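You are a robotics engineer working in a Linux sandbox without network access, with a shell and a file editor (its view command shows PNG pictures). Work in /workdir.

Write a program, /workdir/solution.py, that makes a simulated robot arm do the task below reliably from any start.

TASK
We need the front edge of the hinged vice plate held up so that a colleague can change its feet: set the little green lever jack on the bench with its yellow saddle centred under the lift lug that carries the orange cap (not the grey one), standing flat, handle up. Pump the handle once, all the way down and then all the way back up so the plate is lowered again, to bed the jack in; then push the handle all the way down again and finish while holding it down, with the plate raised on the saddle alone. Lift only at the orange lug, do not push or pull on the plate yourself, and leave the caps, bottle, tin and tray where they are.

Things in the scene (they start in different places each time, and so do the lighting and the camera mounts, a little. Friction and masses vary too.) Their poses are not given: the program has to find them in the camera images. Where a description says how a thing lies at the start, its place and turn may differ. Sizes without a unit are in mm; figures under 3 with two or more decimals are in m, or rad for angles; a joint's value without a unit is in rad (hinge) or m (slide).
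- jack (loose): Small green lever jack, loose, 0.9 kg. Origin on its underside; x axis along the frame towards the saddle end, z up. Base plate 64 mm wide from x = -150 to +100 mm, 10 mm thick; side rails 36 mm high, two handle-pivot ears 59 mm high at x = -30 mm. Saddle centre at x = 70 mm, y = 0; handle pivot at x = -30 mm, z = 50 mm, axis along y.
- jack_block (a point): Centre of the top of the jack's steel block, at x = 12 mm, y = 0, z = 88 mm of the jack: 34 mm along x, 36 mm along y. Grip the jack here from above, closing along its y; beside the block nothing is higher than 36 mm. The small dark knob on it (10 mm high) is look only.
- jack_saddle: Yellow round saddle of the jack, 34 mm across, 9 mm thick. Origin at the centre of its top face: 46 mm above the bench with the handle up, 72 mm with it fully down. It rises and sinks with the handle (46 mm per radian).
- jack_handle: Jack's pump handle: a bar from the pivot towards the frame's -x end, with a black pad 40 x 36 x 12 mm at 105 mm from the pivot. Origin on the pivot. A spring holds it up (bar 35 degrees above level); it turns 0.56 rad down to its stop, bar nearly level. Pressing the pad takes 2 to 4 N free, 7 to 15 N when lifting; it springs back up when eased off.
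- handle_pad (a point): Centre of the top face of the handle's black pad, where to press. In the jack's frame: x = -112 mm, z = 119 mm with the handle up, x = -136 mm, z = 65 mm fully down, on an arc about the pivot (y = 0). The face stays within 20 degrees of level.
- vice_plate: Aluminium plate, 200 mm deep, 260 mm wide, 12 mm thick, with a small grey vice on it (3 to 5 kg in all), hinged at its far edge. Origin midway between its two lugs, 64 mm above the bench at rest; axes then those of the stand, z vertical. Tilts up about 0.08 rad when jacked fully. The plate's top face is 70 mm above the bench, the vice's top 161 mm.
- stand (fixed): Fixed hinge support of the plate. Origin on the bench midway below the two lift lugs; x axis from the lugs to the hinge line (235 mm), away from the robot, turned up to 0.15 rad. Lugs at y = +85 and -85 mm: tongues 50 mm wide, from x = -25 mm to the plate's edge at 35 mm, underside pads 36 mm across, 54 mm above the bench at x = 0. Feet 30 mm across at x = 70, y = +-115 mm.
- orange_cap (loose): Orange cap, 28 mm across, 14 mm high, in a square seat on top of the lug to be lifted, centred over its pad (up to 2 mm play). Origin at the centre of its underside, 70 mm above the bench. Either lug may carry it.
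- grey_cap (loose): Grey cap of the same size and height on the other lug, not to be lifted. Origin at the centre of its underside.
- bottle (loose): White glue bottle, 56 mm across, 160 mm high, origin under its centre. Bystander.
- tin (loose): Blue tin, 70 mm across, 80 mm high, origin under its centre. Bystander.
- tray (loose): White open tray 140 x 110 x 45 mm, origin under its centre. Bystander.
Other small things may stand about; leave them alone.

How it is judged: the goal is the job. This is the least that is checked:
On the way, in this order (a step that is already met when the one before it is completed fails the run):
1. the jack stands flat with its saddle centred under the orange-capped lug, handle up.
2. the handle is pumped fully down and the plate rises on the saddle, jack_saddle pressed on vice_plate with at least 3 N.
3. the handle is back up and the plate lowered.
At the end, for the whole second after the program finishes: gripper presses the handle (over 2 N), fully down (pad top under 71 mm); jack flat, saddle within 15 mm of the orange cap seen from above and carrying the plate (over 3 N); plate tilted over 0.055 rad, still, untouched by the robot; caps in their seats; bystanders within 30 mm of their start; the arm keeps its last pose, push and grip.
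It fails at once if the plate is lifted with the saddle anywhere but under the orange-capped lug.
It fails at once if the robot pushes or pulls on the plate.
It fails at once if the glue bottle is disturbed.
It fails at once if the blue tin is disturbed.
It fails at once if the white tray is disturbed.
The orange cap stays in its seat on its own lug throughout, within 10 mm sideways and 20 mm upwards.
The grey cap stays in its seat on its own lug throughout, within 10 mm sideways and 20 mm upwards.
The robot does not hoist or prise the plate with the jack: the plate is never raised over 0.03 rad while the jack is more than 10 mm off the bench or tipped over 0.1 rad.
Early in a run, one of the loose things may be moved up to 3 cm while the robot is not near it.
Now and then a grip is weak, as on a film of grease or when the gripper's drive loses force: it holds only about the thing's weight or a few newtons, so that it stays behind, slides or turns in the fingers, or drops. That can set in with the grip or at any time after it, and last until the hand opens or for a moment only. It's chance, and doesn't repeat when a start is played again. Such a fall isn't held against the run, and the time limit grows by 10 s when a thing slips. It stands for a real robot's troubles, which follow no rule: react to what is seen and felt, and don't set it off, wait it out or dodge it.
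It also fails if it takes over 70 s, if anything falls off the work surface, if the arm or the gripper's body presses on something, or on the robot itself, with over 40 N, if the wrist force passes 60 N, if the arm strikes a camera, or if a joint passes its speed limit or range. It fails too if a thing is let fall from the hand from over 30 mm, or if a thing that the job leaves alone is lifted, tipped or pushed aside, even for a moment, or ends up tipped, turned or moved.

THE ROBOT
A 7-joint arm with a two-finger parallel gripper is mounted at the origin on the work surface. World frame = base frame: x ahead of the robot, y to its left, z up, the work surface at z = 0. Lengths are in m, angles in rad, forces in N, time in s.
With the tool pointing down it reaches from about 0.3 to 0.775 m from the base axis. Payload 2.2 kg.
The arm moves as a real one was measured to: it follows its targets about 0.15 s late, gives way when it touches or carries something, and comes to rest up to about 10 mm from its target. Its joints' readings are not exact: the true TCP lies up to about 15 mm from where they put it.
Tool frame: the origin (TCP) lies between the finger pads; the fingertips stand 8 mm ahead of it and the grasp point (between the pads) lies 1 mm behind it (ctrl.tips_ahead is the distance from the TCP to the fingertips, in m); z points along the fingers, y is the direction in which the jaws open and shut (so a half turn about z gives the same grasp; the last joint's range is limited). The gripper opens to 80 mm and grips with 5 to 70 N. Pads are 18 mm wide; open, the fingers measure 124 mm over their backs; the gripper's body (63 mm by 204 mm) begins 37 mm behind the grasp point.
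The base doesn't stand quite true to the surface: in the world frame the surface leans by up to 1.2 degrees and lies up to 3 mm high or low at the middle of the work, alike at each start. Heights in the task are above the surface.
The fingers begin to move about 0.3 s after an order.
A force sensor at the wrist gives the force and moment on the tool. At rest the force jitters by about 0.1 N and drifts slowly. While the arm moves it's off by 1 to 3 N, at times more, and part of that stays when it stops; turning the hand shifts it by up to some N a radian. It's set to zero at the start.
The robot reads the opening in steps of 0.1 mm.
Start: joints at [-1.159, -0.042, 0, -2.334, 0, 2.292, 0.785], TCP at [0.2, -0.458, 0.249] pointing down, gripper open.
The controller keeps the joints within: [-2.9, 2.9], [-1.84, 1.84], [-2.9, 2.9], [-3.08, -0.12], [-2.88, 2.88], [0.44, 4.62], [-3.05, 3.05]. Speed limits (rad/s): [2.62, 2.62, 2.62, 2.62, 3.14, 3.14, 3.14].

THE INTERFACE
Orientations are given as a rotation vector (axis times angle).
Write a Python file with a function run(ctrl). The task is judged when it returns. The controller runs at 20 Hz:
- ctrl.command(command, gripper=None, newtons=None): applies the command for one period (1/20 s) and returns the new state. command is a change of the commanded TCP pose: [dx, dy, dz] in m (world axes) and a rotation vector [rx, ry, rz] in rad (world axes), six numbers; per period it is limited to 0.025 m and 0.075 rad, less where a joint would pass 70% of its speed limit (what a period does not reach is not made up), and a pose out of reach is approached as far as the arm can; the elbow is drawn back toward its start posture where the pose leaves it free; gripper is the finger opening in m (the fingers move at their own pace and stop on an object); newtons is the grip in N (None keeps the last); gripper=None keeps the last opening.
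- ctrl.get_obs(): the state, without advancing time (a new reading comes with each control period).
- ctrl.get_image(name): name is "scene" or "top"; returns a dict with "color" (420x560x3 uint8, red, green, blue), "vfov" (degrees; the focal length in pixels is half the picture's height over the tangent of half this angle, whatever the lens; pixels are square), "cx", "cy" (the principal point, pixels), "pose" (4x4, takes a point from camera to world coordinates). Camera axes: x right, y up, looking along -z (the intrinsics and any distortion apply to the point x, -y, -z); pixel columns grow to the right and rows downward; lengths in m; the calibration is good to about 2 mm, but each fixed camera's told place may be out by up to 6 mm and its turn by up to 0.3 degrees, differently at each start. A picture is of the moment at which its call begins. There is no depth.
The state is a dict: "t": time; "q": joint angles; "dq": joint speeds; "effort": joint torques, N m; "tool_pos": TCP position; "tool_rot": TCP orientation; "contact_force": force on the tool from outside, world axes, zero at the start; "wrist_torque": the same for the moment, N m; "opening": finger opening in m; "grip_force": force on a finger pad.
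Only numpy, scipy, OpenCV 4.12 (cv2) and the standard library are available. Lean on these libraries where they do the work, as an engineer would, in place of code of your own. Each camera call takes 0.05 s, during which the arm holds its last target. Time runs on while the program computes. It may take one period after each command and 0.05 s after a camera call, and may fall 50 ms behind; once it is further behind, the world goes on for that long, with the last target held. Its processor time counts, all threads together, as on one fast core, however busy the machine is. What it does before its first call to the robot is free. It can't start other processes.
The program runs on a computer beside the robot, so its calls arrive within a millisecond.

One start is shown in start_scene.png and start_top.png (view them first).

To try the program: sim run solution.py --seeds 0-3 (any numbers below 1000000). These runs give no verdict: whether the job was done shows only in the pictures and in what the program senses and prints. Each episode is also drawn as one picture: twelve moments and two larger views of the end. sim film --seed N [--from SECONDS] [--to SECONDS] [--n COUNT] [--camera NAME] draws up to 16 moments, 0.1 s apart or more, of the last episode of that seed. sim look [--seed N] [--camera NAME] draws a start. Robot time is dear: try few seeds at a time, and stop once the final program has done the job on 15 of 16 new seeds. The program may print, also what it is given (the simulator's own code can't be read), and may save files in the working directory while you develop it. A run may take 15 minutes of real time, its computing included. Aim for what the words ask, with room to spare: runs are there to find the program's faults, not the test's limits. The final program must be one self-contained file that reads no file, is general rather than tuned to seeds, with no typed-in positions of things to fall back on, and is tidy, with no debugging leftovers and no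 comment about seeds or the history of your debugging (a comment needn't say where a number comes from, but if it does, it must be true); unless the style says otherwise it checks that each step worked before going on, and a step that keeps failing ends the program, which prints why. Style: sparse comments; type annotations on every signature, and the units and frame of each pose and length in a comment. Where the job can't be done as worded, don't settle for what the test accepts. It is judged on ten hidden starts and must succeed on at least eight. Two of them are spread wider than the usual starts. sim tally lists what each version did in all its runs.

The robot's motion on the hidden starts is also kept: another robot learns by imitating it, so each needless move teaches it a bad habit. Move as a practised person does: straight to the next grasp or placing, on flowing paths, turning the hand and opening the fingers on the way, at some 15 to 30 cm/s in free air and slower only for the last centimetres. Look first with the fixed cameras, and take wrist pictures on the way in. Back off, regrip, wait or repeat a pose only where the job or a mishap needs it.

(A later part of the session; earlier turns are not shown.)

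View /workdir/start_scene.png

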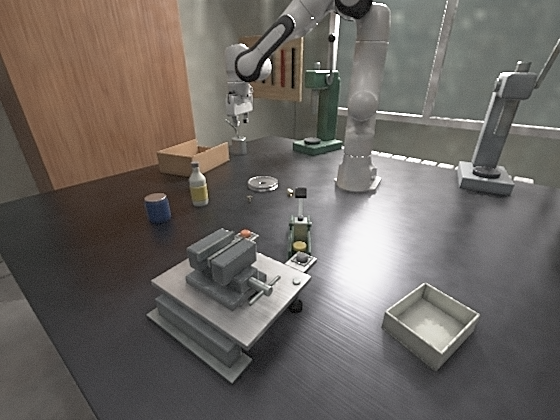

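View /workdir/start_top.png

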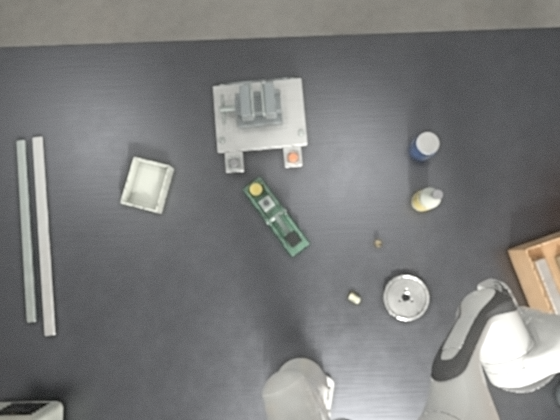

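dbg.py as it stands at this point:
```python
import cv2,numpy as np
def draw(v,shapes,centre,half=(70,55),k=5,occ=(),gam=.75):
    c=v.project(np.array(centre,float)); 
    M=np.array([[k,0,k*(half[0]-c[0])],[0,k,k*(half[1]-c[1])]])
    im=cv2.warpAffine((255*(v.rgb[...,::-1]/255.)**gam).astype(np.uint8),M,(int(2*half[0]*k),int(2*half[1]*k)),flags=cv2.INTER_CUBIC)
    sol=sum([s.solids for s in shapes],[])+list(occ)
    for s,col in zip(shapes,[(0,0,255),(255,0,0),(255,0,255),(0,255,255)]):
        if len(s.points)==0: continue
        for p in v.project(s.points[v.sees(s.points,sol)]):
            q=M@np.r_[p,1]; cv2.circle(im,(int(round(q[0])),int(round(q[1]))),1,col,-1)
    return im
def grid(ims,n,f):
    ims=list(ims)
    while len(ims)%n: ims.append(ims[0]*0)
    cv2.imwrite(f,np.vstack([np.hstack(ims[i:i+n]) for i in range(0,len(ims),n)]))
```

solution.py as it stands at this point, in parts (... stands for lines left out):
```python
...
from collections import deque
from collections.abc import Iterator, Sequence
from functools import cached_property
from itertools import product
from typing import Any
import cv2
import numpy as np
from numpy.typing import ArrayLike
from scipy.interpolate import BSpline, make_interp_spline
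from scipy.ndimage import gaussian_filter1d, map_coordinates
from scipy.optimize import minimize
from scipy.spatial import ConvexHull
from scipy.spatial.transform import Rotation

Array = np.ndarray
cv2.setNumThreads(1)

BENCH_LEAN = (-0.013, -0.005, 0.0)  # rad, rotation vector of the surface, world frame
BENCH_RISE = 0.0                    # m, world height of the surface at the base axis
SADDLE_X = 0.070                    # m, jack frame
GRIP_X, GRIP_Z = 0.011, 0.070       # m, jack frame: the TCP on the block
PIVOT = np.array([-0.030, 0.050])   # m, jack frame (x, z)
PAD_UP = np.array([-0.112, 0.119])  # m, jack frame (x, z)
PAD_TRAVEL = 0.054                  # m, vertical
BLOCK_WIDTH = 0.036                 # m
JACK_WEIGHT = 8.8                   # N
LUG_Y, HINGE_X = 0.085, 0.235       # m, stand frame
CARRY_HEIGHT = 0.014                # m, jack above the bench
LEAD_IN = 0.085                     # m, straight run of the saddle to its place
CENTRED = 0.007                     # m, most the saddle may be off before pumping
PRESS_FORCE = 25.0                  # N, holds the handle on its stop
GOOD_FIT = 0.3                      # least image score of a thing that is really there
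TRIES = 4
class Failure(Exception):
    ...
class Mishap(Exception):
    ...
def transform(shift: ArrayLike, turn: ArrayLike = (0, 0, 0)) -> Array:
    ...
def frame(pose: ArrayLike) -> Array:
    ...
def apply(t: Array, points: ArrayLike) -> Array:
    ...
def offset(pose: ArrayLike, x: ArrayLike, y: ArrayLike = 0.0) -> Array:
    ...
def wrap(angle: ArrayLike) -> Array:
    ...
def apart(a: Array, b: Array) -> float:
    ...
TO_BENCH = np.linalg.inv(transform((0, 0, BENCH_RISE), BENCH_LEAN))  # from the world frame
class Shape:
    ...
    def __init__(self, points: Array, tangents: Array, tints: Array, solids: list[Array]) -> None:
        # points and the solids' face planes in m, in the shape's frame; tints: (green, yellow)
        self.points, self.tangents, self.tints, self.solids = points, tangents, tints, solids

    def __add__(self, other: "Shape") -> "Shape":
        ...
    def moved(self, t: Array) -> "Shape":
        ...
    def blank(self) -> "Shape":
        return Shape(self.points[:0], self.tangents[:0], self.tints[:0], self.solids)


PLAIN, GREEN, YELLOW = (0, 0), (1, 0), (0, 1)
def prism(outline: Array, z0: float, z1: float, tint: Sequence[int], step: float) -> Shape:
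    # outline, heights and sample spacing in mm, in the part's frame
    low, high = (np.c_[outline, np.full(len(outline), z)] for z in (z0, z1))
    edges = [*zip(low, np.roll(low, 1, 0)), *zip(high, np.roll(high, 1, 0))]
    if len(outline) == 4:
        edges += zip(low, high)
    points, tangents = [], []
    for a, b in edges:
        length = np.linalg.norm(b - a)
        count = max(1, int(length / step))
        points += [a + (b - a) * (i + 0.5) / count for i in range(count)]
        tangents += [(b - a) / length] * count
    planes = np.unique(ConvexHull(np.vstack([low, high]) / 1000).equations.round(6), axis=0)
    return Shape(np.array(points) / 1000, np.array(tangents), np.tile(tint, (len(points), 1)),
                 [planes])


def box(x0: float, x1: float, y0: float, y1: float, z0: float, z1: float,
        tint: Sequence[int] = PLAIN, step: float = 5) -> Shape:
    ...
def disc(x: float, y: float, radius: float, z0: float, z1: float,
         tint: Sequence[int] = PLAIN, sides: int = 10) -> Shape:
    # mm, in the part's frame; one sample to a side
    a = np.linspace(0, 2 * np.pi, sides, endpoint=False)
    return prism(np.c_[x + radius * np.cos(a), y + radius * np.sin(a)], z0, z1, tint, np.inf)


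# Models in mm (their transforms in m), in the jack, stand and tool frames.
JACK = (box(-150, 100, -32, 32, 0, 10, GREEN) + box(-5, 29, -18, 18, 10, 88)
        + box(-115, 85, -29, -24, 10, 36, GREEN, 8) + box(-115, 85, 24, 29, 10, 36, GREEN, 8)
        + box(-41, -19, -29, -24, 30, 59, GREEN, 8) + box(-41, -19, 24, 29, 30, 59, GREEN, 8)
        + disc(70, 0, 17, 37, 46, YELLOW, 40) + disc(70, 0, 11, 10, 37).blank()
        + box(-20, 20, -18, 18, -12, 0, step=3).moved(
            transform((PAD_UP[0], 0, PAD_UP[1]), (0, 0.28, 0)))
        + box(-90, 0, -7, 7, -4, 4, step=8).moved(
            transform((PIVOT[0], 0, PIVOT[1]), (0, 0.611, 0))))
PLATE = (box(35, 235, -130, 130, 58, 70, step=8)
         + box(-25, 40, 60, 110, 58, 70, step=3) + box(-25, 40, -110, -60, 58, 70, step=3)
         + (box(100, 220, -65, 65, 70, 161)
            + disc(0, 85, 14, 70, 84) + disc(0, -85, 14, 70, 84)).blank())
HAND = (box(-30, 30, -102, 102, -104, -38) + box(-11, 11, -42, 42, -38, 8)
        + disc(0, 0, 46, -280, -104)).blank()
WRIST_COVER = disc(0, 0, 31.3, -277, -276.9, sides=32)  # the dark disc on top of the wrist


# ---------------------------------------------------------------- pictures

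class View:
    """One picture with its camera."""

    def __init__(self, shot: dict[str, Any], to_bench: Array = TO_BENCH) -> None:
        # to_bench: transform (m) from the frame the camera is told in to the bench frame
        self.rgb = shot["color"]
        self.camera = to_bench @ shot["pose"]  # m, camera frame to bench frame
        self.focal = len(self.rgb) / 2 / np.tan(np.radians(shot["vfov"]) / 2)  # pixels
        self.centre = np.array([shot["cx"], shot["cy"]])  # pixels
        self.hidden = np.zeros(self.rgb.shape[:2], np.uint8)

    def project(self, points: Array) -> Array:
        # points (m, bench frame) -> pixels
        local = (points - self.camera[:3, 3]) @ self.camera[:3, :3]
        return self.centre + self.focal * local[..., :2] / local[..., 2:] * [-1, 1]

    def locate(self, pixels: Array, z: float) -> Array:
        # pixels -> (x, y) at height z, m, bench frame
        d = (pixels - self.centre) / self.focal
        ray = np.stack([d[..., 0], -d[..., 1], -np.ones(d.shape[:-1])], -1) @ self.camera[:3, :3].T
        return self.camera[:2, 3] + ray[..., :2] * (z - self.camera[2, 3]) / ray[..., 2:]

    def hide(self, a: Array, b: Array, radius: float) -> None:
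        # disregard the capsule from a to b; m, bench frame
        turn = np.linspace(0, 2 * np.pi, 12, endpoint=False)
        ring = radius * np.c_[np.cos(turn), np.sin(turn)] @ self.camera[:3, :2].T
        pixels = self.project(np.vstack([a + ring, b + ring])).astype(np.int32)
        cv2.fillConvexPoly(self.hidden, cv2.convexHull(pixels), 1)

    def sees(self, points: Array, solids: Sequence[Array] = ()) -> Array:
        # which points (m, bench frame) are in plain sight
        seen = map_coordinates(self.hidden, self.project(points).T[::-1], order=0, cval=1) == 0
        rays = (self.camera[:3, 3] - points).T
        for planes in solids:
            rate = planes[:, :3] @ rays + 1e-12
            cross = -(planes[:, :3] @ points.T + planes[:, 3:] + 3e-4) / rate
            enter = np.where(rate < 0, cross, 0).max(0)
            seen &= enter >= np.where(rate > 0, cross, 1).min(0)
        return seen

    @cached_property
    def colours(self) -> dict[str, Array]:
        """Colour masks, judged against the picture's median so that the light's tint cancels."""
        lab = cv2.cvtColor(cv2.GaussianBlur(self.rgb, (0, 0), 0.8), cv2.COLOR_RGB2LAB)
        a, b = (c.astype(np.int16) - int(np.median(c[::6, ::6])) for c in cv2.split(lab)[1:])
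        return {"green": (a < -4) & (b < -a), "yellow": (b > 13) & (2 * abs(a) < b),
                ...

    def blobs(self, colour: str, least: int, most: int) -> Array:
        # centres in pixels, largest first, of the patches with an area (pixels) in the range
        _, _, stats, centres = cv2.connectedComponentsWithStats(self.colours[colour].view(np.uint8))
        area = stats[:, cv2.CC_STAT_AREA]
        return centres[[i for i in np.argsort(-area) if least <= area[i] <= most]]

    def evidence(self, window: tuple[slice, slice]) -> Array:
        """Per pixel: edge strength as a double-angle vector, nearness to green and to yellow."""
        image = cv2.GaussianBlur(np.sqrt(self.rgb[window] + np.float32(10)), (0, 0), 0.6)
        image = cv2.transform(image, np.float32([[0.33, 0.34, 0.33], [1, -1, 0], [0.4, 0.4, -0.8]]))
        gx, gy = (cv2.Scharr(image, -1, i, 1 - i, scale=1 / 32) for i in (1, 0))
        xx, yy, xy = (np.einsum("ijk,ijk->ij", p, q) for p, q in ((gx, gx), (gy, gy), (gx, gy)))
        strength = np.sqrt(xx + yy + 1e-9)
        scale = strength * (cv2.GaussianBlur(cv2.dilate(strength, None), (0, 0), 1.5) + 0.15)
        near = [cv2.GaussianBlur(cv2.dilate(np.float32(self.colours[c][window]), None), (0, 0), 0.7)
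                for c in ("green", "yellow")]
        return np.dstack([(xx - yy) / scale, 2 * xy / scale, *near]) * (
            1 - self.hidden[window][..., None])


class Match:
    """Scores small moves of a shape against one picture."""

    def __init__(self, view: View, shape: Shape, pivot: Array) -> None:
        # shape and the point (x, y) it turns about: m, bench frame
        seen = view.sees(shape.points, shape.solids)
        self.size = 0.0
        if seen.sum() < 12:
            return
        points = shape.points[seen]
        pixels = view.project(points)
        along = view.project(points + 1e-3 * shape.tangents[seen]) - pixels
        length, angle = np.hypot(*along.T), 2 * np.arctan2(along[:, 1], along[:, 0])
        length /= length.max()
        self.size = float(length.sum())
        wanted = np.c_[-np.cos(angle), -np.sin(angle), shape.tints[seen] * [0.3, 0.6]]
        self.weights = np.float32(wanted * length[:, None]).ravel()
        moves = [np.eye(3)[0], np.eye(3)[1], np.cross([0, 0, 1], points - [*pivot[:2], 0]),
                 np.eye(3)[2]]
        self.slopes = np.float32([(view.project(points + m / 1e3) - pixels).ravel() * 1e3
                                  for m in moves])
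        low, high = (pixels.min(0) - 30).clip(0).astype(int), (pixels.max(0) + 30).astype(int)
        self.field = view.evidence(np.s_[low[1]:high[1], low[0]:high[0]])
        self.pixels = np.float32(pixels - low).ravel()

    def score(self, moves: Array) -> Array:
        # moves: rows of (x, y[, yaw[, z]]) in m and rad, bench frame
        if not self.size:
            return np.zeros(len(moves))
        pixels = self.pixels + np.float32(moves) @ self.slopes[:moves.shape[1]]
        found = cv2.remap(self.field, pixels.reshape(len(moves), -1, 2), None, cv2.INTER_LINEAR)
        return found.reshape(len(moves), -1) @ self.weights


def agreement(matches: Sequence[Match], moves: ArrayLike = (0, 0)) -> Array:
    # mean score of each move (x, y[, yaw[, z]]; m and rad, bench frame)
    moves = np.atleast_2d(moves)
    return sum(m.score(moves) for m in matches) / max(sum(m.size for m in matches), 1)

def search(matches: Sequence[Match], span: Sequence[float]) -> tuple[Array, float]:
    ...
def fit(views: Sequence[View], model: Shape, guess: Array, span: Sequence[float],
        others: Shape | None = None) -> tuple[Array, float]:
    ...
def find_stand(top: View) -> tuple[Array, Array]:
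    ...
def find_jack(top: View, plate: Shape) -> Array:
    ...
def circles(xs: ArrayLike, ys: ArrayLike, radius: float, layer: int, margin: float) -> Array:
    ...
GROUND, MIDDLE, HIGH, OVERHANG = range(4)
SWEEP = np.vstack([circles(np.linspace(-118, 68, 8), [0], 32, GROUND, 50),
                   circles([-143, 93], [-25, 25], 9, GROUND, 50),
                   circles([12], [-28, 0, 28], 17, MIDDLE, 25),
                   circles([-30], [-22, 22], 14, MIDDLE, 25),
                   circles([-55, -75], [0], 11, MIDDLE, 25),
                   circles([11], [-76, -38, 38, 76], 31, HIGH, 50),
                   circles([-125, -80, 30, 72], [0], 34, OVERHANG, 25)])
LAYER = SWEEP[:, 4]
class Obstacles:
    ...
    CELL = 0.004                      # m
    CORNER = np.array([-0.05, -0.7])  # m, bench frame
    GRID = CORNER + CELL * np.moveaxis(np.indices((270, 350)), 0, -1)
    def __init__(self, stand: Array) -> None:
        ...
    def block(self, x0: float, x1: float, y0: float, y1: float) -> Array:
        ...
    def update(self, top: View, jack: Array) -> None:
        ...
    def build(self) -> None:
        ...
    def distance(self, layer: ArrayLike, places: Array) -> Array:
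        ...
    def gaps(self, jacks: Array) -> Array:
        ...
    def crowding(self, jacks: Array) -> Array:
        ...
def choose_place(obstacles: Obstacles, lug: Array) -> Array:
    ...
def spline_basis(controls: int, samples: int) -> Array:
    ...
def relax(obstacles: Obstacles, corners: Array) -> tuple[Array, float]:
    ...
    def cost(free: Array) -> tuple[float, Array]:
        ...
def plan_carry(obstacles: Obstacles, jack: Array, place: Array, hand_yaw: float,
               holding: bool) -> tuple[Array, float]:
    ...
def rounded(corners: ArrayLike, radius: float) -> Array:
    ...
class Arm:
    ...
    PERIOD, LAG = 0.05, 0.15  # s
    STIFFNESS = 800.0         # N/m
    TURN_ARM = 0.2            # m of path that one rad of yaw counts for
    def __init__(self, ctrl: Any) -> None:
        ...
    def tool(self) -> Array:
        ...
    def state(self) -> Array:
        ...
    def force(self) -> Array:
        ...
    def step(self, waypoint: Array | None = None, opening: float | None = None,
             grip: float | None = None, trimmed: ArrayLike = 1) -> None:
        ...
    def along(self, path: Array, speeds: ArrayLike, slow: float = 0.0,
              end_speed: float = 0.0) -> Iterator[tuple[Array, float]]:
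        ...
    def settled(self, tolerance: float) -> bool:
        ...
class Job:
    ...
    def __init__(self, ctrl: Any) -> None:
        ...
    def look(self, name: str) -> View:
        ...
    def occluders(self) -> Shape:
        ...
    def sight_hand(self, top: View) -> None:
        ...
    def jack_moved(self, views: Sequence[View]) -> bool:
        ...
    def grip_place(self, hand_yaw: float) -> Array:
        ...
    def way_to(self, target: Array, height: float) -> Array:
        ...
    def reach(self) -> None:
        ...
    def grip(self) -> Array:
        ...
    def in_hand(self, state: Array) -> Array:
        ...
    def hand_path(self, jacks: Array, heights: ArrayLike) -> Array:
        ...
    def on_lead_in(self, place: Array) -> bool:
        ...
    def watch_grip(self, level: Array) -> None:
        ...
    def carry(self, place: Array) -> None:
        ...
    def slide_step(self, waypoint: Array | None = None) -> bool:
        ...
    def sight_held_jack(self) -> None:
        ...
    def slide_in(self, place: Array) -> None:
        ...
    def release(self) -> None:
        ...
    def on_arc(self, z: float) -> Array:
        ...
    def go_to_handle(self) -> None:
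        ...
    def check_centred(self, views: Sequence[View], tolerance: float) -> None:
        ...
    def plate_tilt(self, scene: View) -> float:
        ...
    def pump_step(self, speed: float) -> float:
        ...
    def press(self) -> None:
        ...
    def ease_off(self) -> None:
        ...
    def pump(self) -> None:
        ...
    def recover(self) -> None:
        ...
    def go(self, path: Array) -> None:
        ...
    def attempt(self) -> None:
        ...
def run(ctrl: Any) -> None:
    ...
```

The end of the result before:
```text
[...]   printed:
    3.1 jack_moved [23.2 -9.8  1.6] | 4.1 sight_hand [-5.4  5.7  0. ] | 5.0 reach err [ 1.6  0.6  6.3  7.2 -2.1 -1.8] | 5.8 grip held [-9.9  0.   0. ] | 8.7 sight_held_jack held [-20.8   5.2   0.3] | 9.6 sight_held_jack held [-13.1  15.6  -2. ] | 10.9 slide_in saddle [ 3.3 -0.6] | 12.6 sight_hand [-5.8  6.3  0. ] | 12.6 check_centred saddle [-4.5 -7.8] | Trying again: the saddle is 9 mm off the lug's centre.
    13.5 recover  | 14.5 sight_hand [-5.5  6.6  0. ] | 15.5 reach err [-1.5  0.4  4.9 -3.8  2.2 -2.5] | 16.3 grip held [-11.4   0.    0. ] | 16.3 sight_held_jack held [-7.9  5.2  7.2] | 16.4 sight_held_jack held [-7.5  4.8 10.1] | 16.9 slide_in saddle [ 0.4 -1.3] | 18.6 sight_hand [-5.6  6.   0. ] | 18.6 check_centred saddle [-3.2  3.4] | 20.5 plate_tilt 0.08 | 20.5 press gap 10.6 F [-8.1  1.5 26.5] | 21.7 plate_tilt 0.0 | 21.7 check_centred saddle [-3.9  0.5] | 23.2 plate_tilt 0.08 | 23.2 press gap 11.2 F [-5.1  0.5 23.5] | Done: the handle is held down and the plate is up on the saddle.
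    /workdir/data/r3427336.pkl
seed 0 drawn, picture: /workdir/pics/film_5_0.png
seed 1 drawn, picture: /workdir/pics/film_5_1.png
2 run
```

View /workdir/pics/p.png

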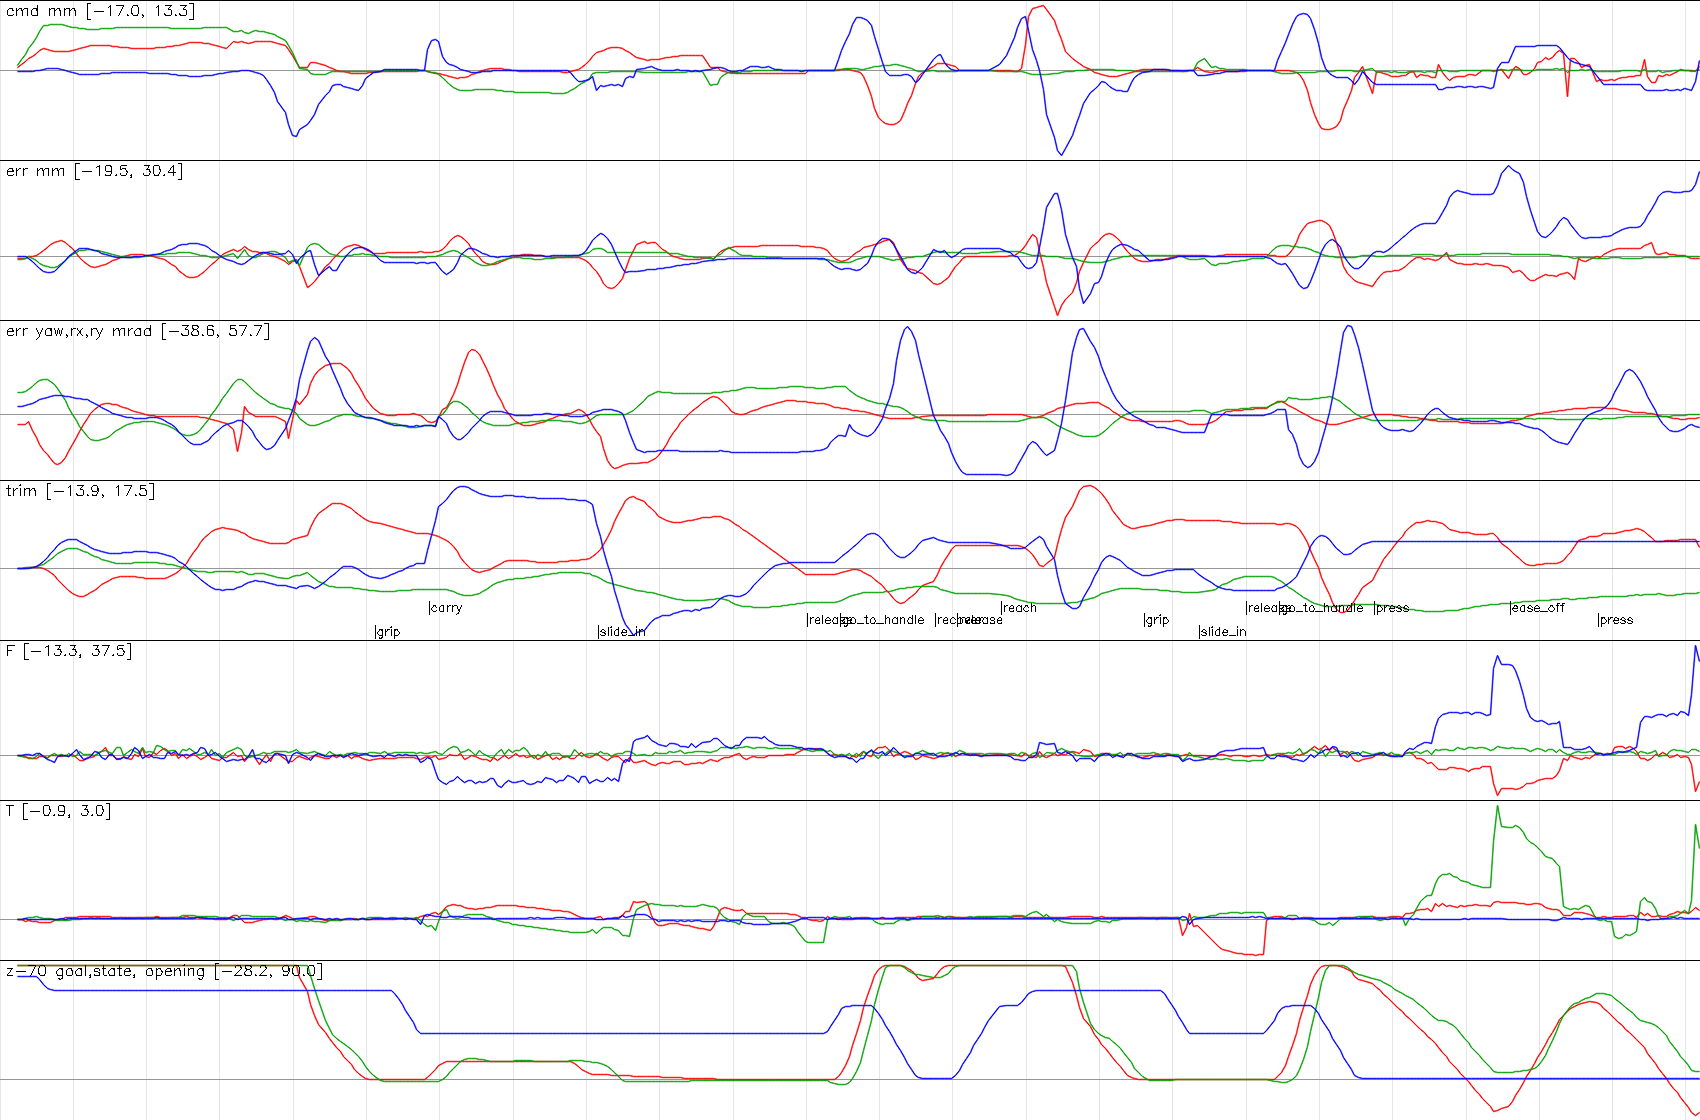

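```bash
cd /workdir; cat > t7.py <<'E'
from solution import *; from dbg import *; import pickle,sys
np.set_printoptions(precision=1,suppress=True,linewidth=220)
ims=[]
for f in sys.argv[1:]:
    log,shots=pickle.load(open(f,'rb')); k=0
    for ph,n,o,im,d in shots:
        if ph in('sight_held_jack','go_to_handle','slide_in') and k<4:
            k+=1
            v=View(im,d['reg']) if n=='scene' else View(im); P=PLATE.moved(frame(d['stand'])); oc=P.blank()+HAND.moved(d['tool'])
            jj,sj=fit([v],JACK,d['jack'],(.02,.02,.04),oc); sad=lambda j:apply(np.linalg.inv(frame(d['lug']))@frame(j),[.07,0,0])[:2]*1e3
            ray=(jj[:2]-v.camera[:2,3]);ray/=np.linalg.norm(ray)
            print(ph,n,round(o['t'],2),'z %.1f'%(d['tool'][2,3]*1e3),round(sj,2),'guess',sad(d['jack']),'fit',sad(jj),round(jj[2]-d['jack'][2],3),(agreement([Match(v,JACK.moved(frame(jj))+oc,jj)],np.outer(np.arange(-21,22,3)/1e3,ray))*100).round())
            ims.append(draw(v,[JACK.moved(frame(jj)),P],[*jj[:2],.05],(54,45),6,oc.solids))
grid([i for k,i in enumerate(ims) if k%4!=2],3,'pics/z.png')
E
OPENBLAS_NUM_THREADS=1 python3 t7.py data/r3615118.pkl data/r3427336.pkl
```

View /workdir/pics/z.png

```text
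sight_held_jack scene 7.8 z 70.5 0.48 guess [-56.1   4.6] fit [-56.4  10.5] 0.025 [28. 36. 43. 45. 43. 43. 45. 48. 46. 40. 33. 27. 24. 23. 21.]
sight_held_jack scene 8.5 z 71.3 0.39 guess [-20.2   3.1] fit [-16.3  14.4] 0.021 [16. 17. 20. 23. 27. 33. 37. 39. 37. 34. 34. 35. 33. 27. 21.]
go_to_handle top 11.55 z 151.1 0.24 guess [ 2.7 -0.5] fit [21.  -7.7] -0.071 [20. 23. 24. 26. 27. 29. 31. 33. 33. 33. 32. 28. 24. 20. 17.]
go_to_handle scene 11.6 z 151.1 0.44 guess [ 2.7 -0.5] fit [ -1.4 -16.5] -0.059 [23. 29. 34. 37. 39. 41. 44. 45. 43. 38. 33. 29. 28. 27. 25.]
sight_held_jack scene 8.69 z 67.8 0.68 guess [-53.8   4.6] fit [-63.9  11.2] 0.001 [41. 51. 57. 58. 55. 57. 66. 71. 67. 57. 47. 41. 36. 30. 27.]
sight_held_jack scene 9.59 z 68.9 0.57 guess [-18.7   3.4] fit [-10.   12.9] -0.005 [22. 25. 28. 30. 34. 42. 51. 56. 54. 50. 50. 53. 52. 48. 42.]
go_to_handle top 12.59 z 151.9 0.28 guess [ 3.3 -0.6] fit [ 4.2 -6.5] 0.046 [ 8. 11. 14. 18. 23. 26. 28. 28. 27. 24. 20. 18. 18. 18. 14.]
go_to_handle scene 12.64 z 151.9 0.54 guess [ 3.3 -0.6] fit [ -5.4 -10.8] -0.02 [26. 33. 39. 41. 43. 47. 53. 56. 53. 46. 38. 33. 29. 24. 22.]
```

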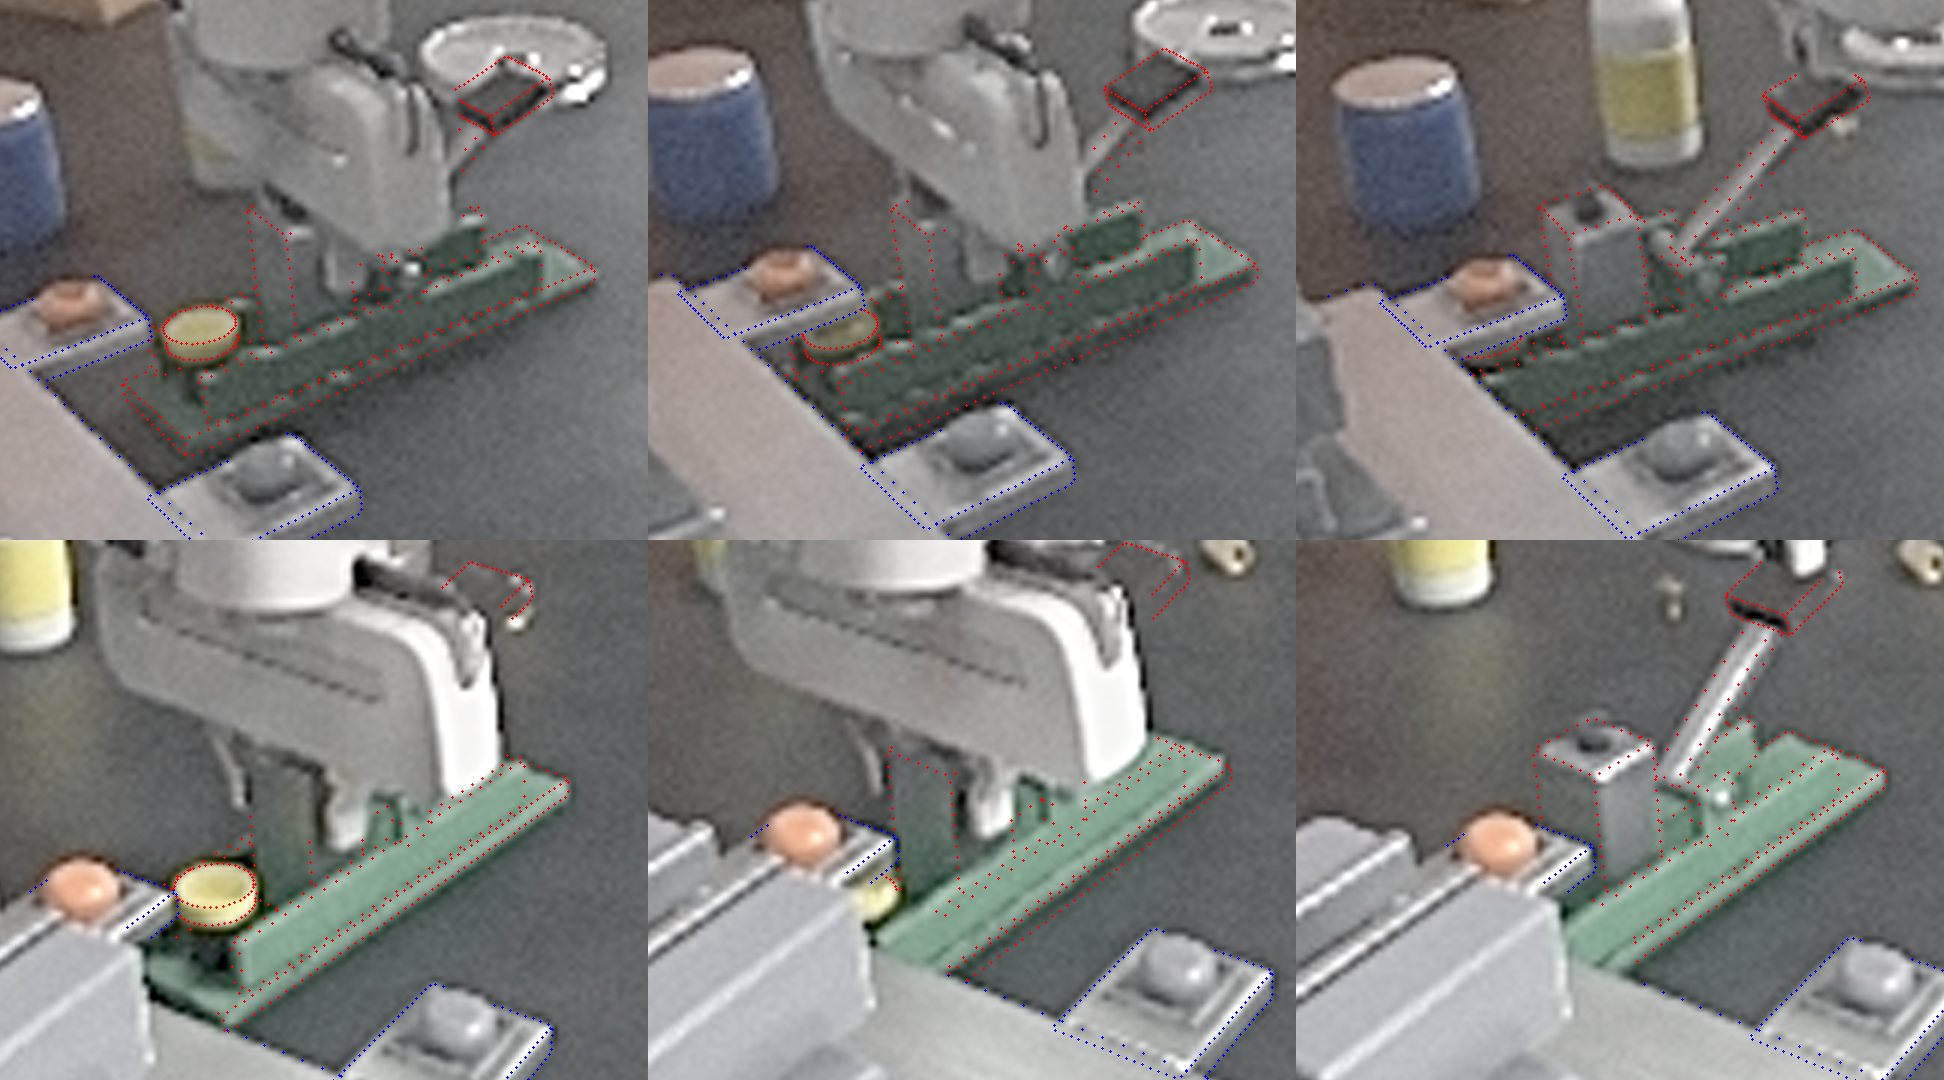

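```bash
cd /workdir; python3 - <<'E'
s=open('solution.py').read()
def rep(a,b):
    global s
    assert a in s,a
    s=s.replace(a,b)
def between(a,b,new):
    global s
    i=s.index(a); j=s.index(b,i); s=s[:i]+new+s[j:]
rep("# points and the solids' face planes in m, in the shape's frame; tints: (green, yellow)","# points and the solids' face planes in m, in the shape's frame; one tint to a solid")
rep("self.tangents[:0], self.tints[:0], self.solids","self.tangents[:0], self.tints, self.solids")
rep("""np.array(tangents), np.tile(tint, (len(points), 1)),
                 [planes])""","np.array(tangents), np.array([tint]), [planes])")
between("    def sees(","    @cached_property",'''    def sees(self, points: Array) -> Array:
        # which points (m, bench frame) are in the picture and not disregarded
        return map_coordinates(self.hidden, self.project(points).T[::-1], order=0, cval=1) == 0

    def cast(self, points: Array, shape: Shape) -> tuple[Array, Array]:
        """Share of the way to each point at which its ray meets the shape, and the tint there."""
        # points and shape: m, bench frame
        rays = (points - self.camera[:3, 3]).T
        hits = [np.full(len(points), 9.0)]
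        for planes in shape.solids:
            rate = planes[:, :3] @ rays + 1e-12
            cross = -(planes @ self.camera[:, 3:] + 3e-4) / rate
            enter = np.where(rate < 0, cross, 0).max(0)
            hits.append(np.where(enter < np.where(rate > 0, cross, 9).min(0), enter, np.inf))
        return np.min(hits, 0), np.vstack([PLAIN, shape.tints])[np.argmin(hits, 0)]

''')
between("    def evidence(","    def score(",'''    def evidence(self, window: tuple[slice, slice]) -> Array:
        """Per pixel: edge strength as a double-angle vector, greenness and yellowness."""
        image = cv2.GaussianBlur(np.sqrt(self.rgb[window] + np.float32(10)), (0, 0), 0.6)
        image = cv2.transform(image, np.float32([[0.33, 0.34, 0.33], [-1, 1, 0], [0.4, 0.4, -0.8]]))
        gx, gy = (cv2.Scharr(image, -1, i, 1 - i, scale=1 / 32) for i in (1, 0))
        xx, yy, xy = (np.einsum("ijk,ijk->ij", p, q) for p, q in ((gx, gx), (gy, gy), (gx, gy)))
        strength = np.sqrt(xx + yy + 1e-9)
        nearby = cv2.GaussianBlur(cv2.dilate(strength, np.ones((K['dil'], K['dil']))), (0, 0), 2)
        scale = strength * (nearby + K['eps'])
        return np.dstack([(xx - yy) / scale, 2 * xy / scale, image[..., 1], image[..., 2]])


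K=dict(dil=5,eps=.3,side=1.2,g=1.,y=1.,dens=1.5,inner=.5)
class Match:
    """Scores small moves of a shape against one picture."""

    def __init__(self, view: View, shape: Shape, pivot: Array) -> None:
        # shape and the point (x, y) it turns about: m, bench frame
        seen = view.sees(shape.points) & (view.cast(shape.points, shape)[0] >= 1)
        self.size = 0.0
        if seen.sum() < 12:
            return
        edges = shape.points[seen]
        across = np.cross(edges - view.camera[:3, 3], shape.tangents[seen])
        normals = view.project(edges + across / 1e3) - view.project(edges)
        across *= K['side'] / 1e3 / np.hypot(*normals.T)[:, None]
        # Each edge sample is flanked by two that look for the change of colour across it.
        points = np.vstack([edges, edges + across, edges - across])
        pixels = view.project(points)
        left, right = np.split(view.cast(points[len(edges):], shape)[1], 2)
        angle = 2 * np.arctan2(normals[:, 1], normals[:, 0])
        wanted = np.zeros((3, len(edges), 4))
        wanted[0, :, :2] = np.c_[np.cos(angle), np.sin(angle)]
        wanted[0, (left * right).any(1)] *= K['inner']
        wanted[1:, :, 2:] = np.array([left - right, right - left]) * [K['g'], K['y']]
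        spacing = cdist(pixels[:len(edges)], pixels[:len(edges)]) / K['dens']
        share = 1 / (1 - spacing / 2).clip(0).sum(1)
        self.size = float(share.sum())
        self.weights = np.float32(wanted * share[:, None]).ravel()
        moves = [np.eye(3)[0], np.eye(3)[1], np.cross([0, 0, 1], points - [*pivot[:2], 0]),
                 np.eye(3)[2]]
        self.slopes = np.float32([(view.project(points + m / 1e3) - pixels).ravel() * 1e3
                                  for m in moves])
        low, high = (pixels.min(0) - 30).clip(0).astype(int), (pixels.max(0) + 30).astype(int)
        self.field = view.evidence(np.s_[low[1]:high[1], low[0]:high[0]])
        self.pixels = np.float32(pixels - low).ravel()

''')
rep("from scipy.spatial.transform","from scipy.spatial.distance import cdist\nfrom scipy.spatial.transform")
open('solution.py','w').write(s)
s=open('dbg.py').read()
rep("    sol=sum([s.solids for s in shapes],[])+list(occ)\n","    al=sum(list(shapes[1:])+([occ] if occ else []),shapes[0]) if shapes else None\n")
rep("v.sees(s.points,sol)","v.sees(s.points)&(v.cast(s.points,al)[0]>=1)")
open('dbg.py','w').write(s)
E
cat > t8.py <<'E'
import solution as S
from solution import *; from dbg import *; import pickle,sys,types
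np.set_printoptions(precision=1,suppress=True,linewidth=220)
def view(n,o,im,d):
    j=Job.__new__(Job); j.scene_to_bench=d['reg']; j.ctrl=types.SimpleNamespace(get_image=lambda n:im); j.arm=types.SimpleNamespace(obs=o,tool=d['tool'],state=d['tool'][:3,3]); return j.look(n)
if __name__=='__main__':
  K0=dict(K)
  for var in [dict(g=0,y=0),dict(g=2,y=2),dict(eps=1),{}]:
    K.update(K0);K.update(var);print(var);ims=[]
    for f in sys.argv[1:]:
        log,shots=pickle.load(open(f,'rb')); k=0
        for ph,n,o,im,d in shots:
            if ph in('sight_held_jack','go_to_handle','slide_in') and k<4:
                k+=1
                v=view(n,o,im,d); P=PLATE.moved(frame(d['stand'])); oc=P.blank()+HAND.moved(d['tool'])
                jj,sj=fit([v],JACK,d['jack'],(.02,.02,.04),oc);jj,sj=fit([v],JACK,jj,(.0,.0,.0),oc); sad=lambda j:apply(np.linalg.inv(frame(d['lug']))@frame(j),[.07,0,0])[:2]*1e3
                ray=(jj[:2]-v.camera[:2,3]);ray/=np.linalg.norm(ray);m=Match(v,JACK.moved(frame(jj))+oc,jj)
                print(ph[:5],n[:3],round(m.size),round(sj,2),'guess',sad(d['jack']),'fit',sad(jj),round(jj[2]-d['jack'][2],3),(agreement([m],np.outer(np.arange(-21,22,3)/1e3,ray))*100).round())
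                ims.append(draw(v,[JACK.moved(frame(jj)),P],[*jj[:2],.05],(48,45),5,oc))
  grid(ims,4,'pics/z.png')
E
OPENBLAS_NUM_THREADS=1 python3 t8.py data/r3615118.pkl data/r3427336.pkl
```

View /workdir/pics/z.png

```text
{'g': 0, 'y': 0}
sight sce 151 0.19 guess [-56.1   4.6] fit [-56.1  10.1] 0.019 [10. 14. 16. 17. 16. 16. 17. 19. 18. 14. 10.  6.  4.  4.  3.]
sight sce 148 0.17 guess [-20.2   3.1] fit [-18.8   0.4] -0.027 [10. 11. 12. 12. 12. 13. 16. 17. 16. 14. 10.  6.  3.  2.  2.]
go_to top 16 0.42 guess [ 2.7 -0.5] fit [16.9 -8.6] -0.032 [27. 25. 26. 24. 25. 32. 39. 41. 40. 38. 32. 24. 17. 12.  8.]
go_to sce 156 0.23 guess [ 2.7 -0.5] fit [ -0.9 -15.9] -0.069 [ 7. 10. 12. 15. 17. 19. 21. 23. 22. 19. 16. 13. 11. 11. 10.]
sight sce 110 0.31 guess [-53.8   4.6] fit [-64.6  11.2] -0.001 [ 8. 12. 16. 16. 15. 19. 27. 30. 27. 19. 12.  9.  7.  5.  3.]
sight sce 86 0.27 guess [-18.7   3.4] fit [-20.4   3.8] -0.007 [ 8. 12. 15. 15. 15. 19. 24. 27. 24. 18. 12.  9.  7.  5.  5.]
go_to top 11 0.44 guess [ 3.3 -0.6] fit [ 7.9 -5.9] -0.004 [17. 23. 29. 35. 40. 42. 44. 45. 44. 42. 38. 34. 31. 25. 17.]
go_to sce 135 0.33 guess [ 3.3 -0.6] fit [ -5.1 -10.5] -0.02 [ 6. 10. 14. 16. 19. 24. 30. 33. 31. 25. 18. 14. 11.  8.  6.]
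{'g': 2, 'y': 2}
sight sce 153 0.41 guess [-56.1   4.6] fit [-56.3  11.4] -0.0 [16. 22. 29. 34. 38. 40. 40. 41. 40. 38. 34. 28. 21. 16. 13.]
sight sce 150 0.34 guess [-20.2   3.1] fit [-18.9   3.9] -0.009 [17. 19. 23. 27. 30. 32. 33. 34. 33. 30. 26. 20. 14. 11.  7.]
go_to top 15 0.56 guess [ 2.7 -0.5] fit [16.7 -9.2] -0.003 [16. 17. 20. 26. 36. 45. 52. 55. 53. 47. 38. 27. 17.  8.  3.]
go_to sce 156 0.38 guess [ 2.7 -0.5] fit [ -0.8 -15.4] -0.064 [12. 17. 22. 27. 31. 34. 36. 38. 36. 33. 29. 24. 22. 20. 17.]
sight sce 113 0.69 guess [-53.8   4.6] fit [-64.6  11.8] -0.008 [25. 38. 52. 63. 67. 68. 69. 70. 68. 63. 56. 49. 42. 34. 24.]
sight sce 93 0.48 guess [-18.7   3.4] fit [-14.7  10.7] 0.025 [15. 20. 26. 32. 38. 44. 47. 48. 48. 46. 42. 38. 36. 34. 28.]
go_to top 15 0.51 guess [ 3.3 -0.6] fit [21.5 -6.9] -0.002 [20. 30. 37. 43. 48. 52. 53. 54. 52. 46. 37. 27. 18. 11.  5.]
go_to sce 135 0.53 guess [ 3.3 -0.6] fit [-4.7 -9.7] -0.018 [16. 23. 31. 37. 43. 47. 51. 53. 51. 46. 41. 36. 31. 24. 17.]
{'eps': 1}
sight sce 154 0.24 guess [-56.1   4.6] fit [-56.   11.8] -0.003 [ 8. 12. 16. 19. 22. 23. 24. 24. 24. 22. 20. 17. 13.  9.  7.]
sight sce 150 0.2 guess [-20.2   3.1] fit [-18.9   3.1] -0.013 [10. 12. 14. 16. 17. 18. 20. 20. 19. 18. 14. 11.  7.  5.  4.]
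go_to top 15 0.4 guess [ 2.7 -0.5] fit [18.4 -9.1] 0.015 [12. 13. 14. 18. 24. 31. 37. 39. 38. 34. 27. 18. 10.  5.  1.]
go_to sce 157 0.23 guess [ 2.7 -0.5] fit [ -1.  -15.3] -0.065 [ 7. 10. 13. 16. 18. 20. 22. 23. 22. 20. 17. 15. 13. 12. 10.]
sight sce 112 0.43 guess [-53.8   4.6] fit [-65.1  11.4] -0.004 [17. 24. 32. 37. 37. 39. 41. 43. 40. 35. 30. 25. 21. 16. 11.]
sight sce 87 0.32 guess [-18.7   3.4] fit [-20.4   3.8] -0.008 [14. 20. 25. 27. 29. 31. 33. 34. 32. 27. 24. 21. 17. 12.  9.]
go_to top 13 0.34 guess [ 3.3 -0.6] fit [14.8 -6.5] 0.013 [12. 17. 23. 27. 32. 34. 35. 36. 34. 32. 29. 23. 16. 10.  5.]
go_to sce 135 0.35 guess [ 3.3 -0.6] fit [ -5. -10.] -0.019 [10. 14. 19. 23. 26. 29. 33. 35. 33. 29. 25. 21. 18. 14. 10.]
{}
sight sce 153 0.3 guess [-56.1   4.6] fit [-56.5  10.6] -0.004 [13. 17. 22. 26. 28. 28. 29. 30. 29. 27. 23. 18. 13. 10.  8.]
sight sce 149 0.25 guess [-20.2   3.1] fit [-19.4   1.3] -0.02 [14. 16. 18. 20. 21. 23. 25. 25. 24. 21. 16. 11.  8.  6.  4.]
go_to top 17 0.46 guess [ 2.7 -0.5] fit [20.8 -9.3] -0.008 [19. 20. 24. 28. 33. 39. 42. 46. 45. 38. 30. 21. 12.  6.  3.]
go_to sce 156 0.3 guess [ 2.7 -0.5] fit [ -1.1 -15.9] -0.068 [10. 13. 17. 21. 24. 27. 29. 30. 29. 26. 22. 19. 17. 16. 13.]
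sight sce 111 0.5 guess [-53.8   4.6] fit [-65.2  11.3] -0.003 [19. 28. 36. 40. 41. 43. 47. 49. 46. 39. 32. 27. 22. 17. 11.]
sight sce 86 0.41 guess [-18.7   3.4] fit [-20.3   3.6] -0.01 [15. 22. 28. 31. 31. 34. 38. 40. 38. 32. 27. 23. 19. 14. 11.]
go_to top 12 0.48 guess [ 3.3 -0.6] fit [13.3 -6. ] -0.001 [18. 28. 35. 40. 45. 49. 51. 51. 49. 46. 42. 36. 27. 17.  9.]
go_to sce 135 0.43 guess [ 3.3 -0.6] fit [ -5. -10.] -0.017 [12. 17. 23. 27. 31. 36. 41. 43. 41. 35. 29. 25. 21. 15. 11.]
```

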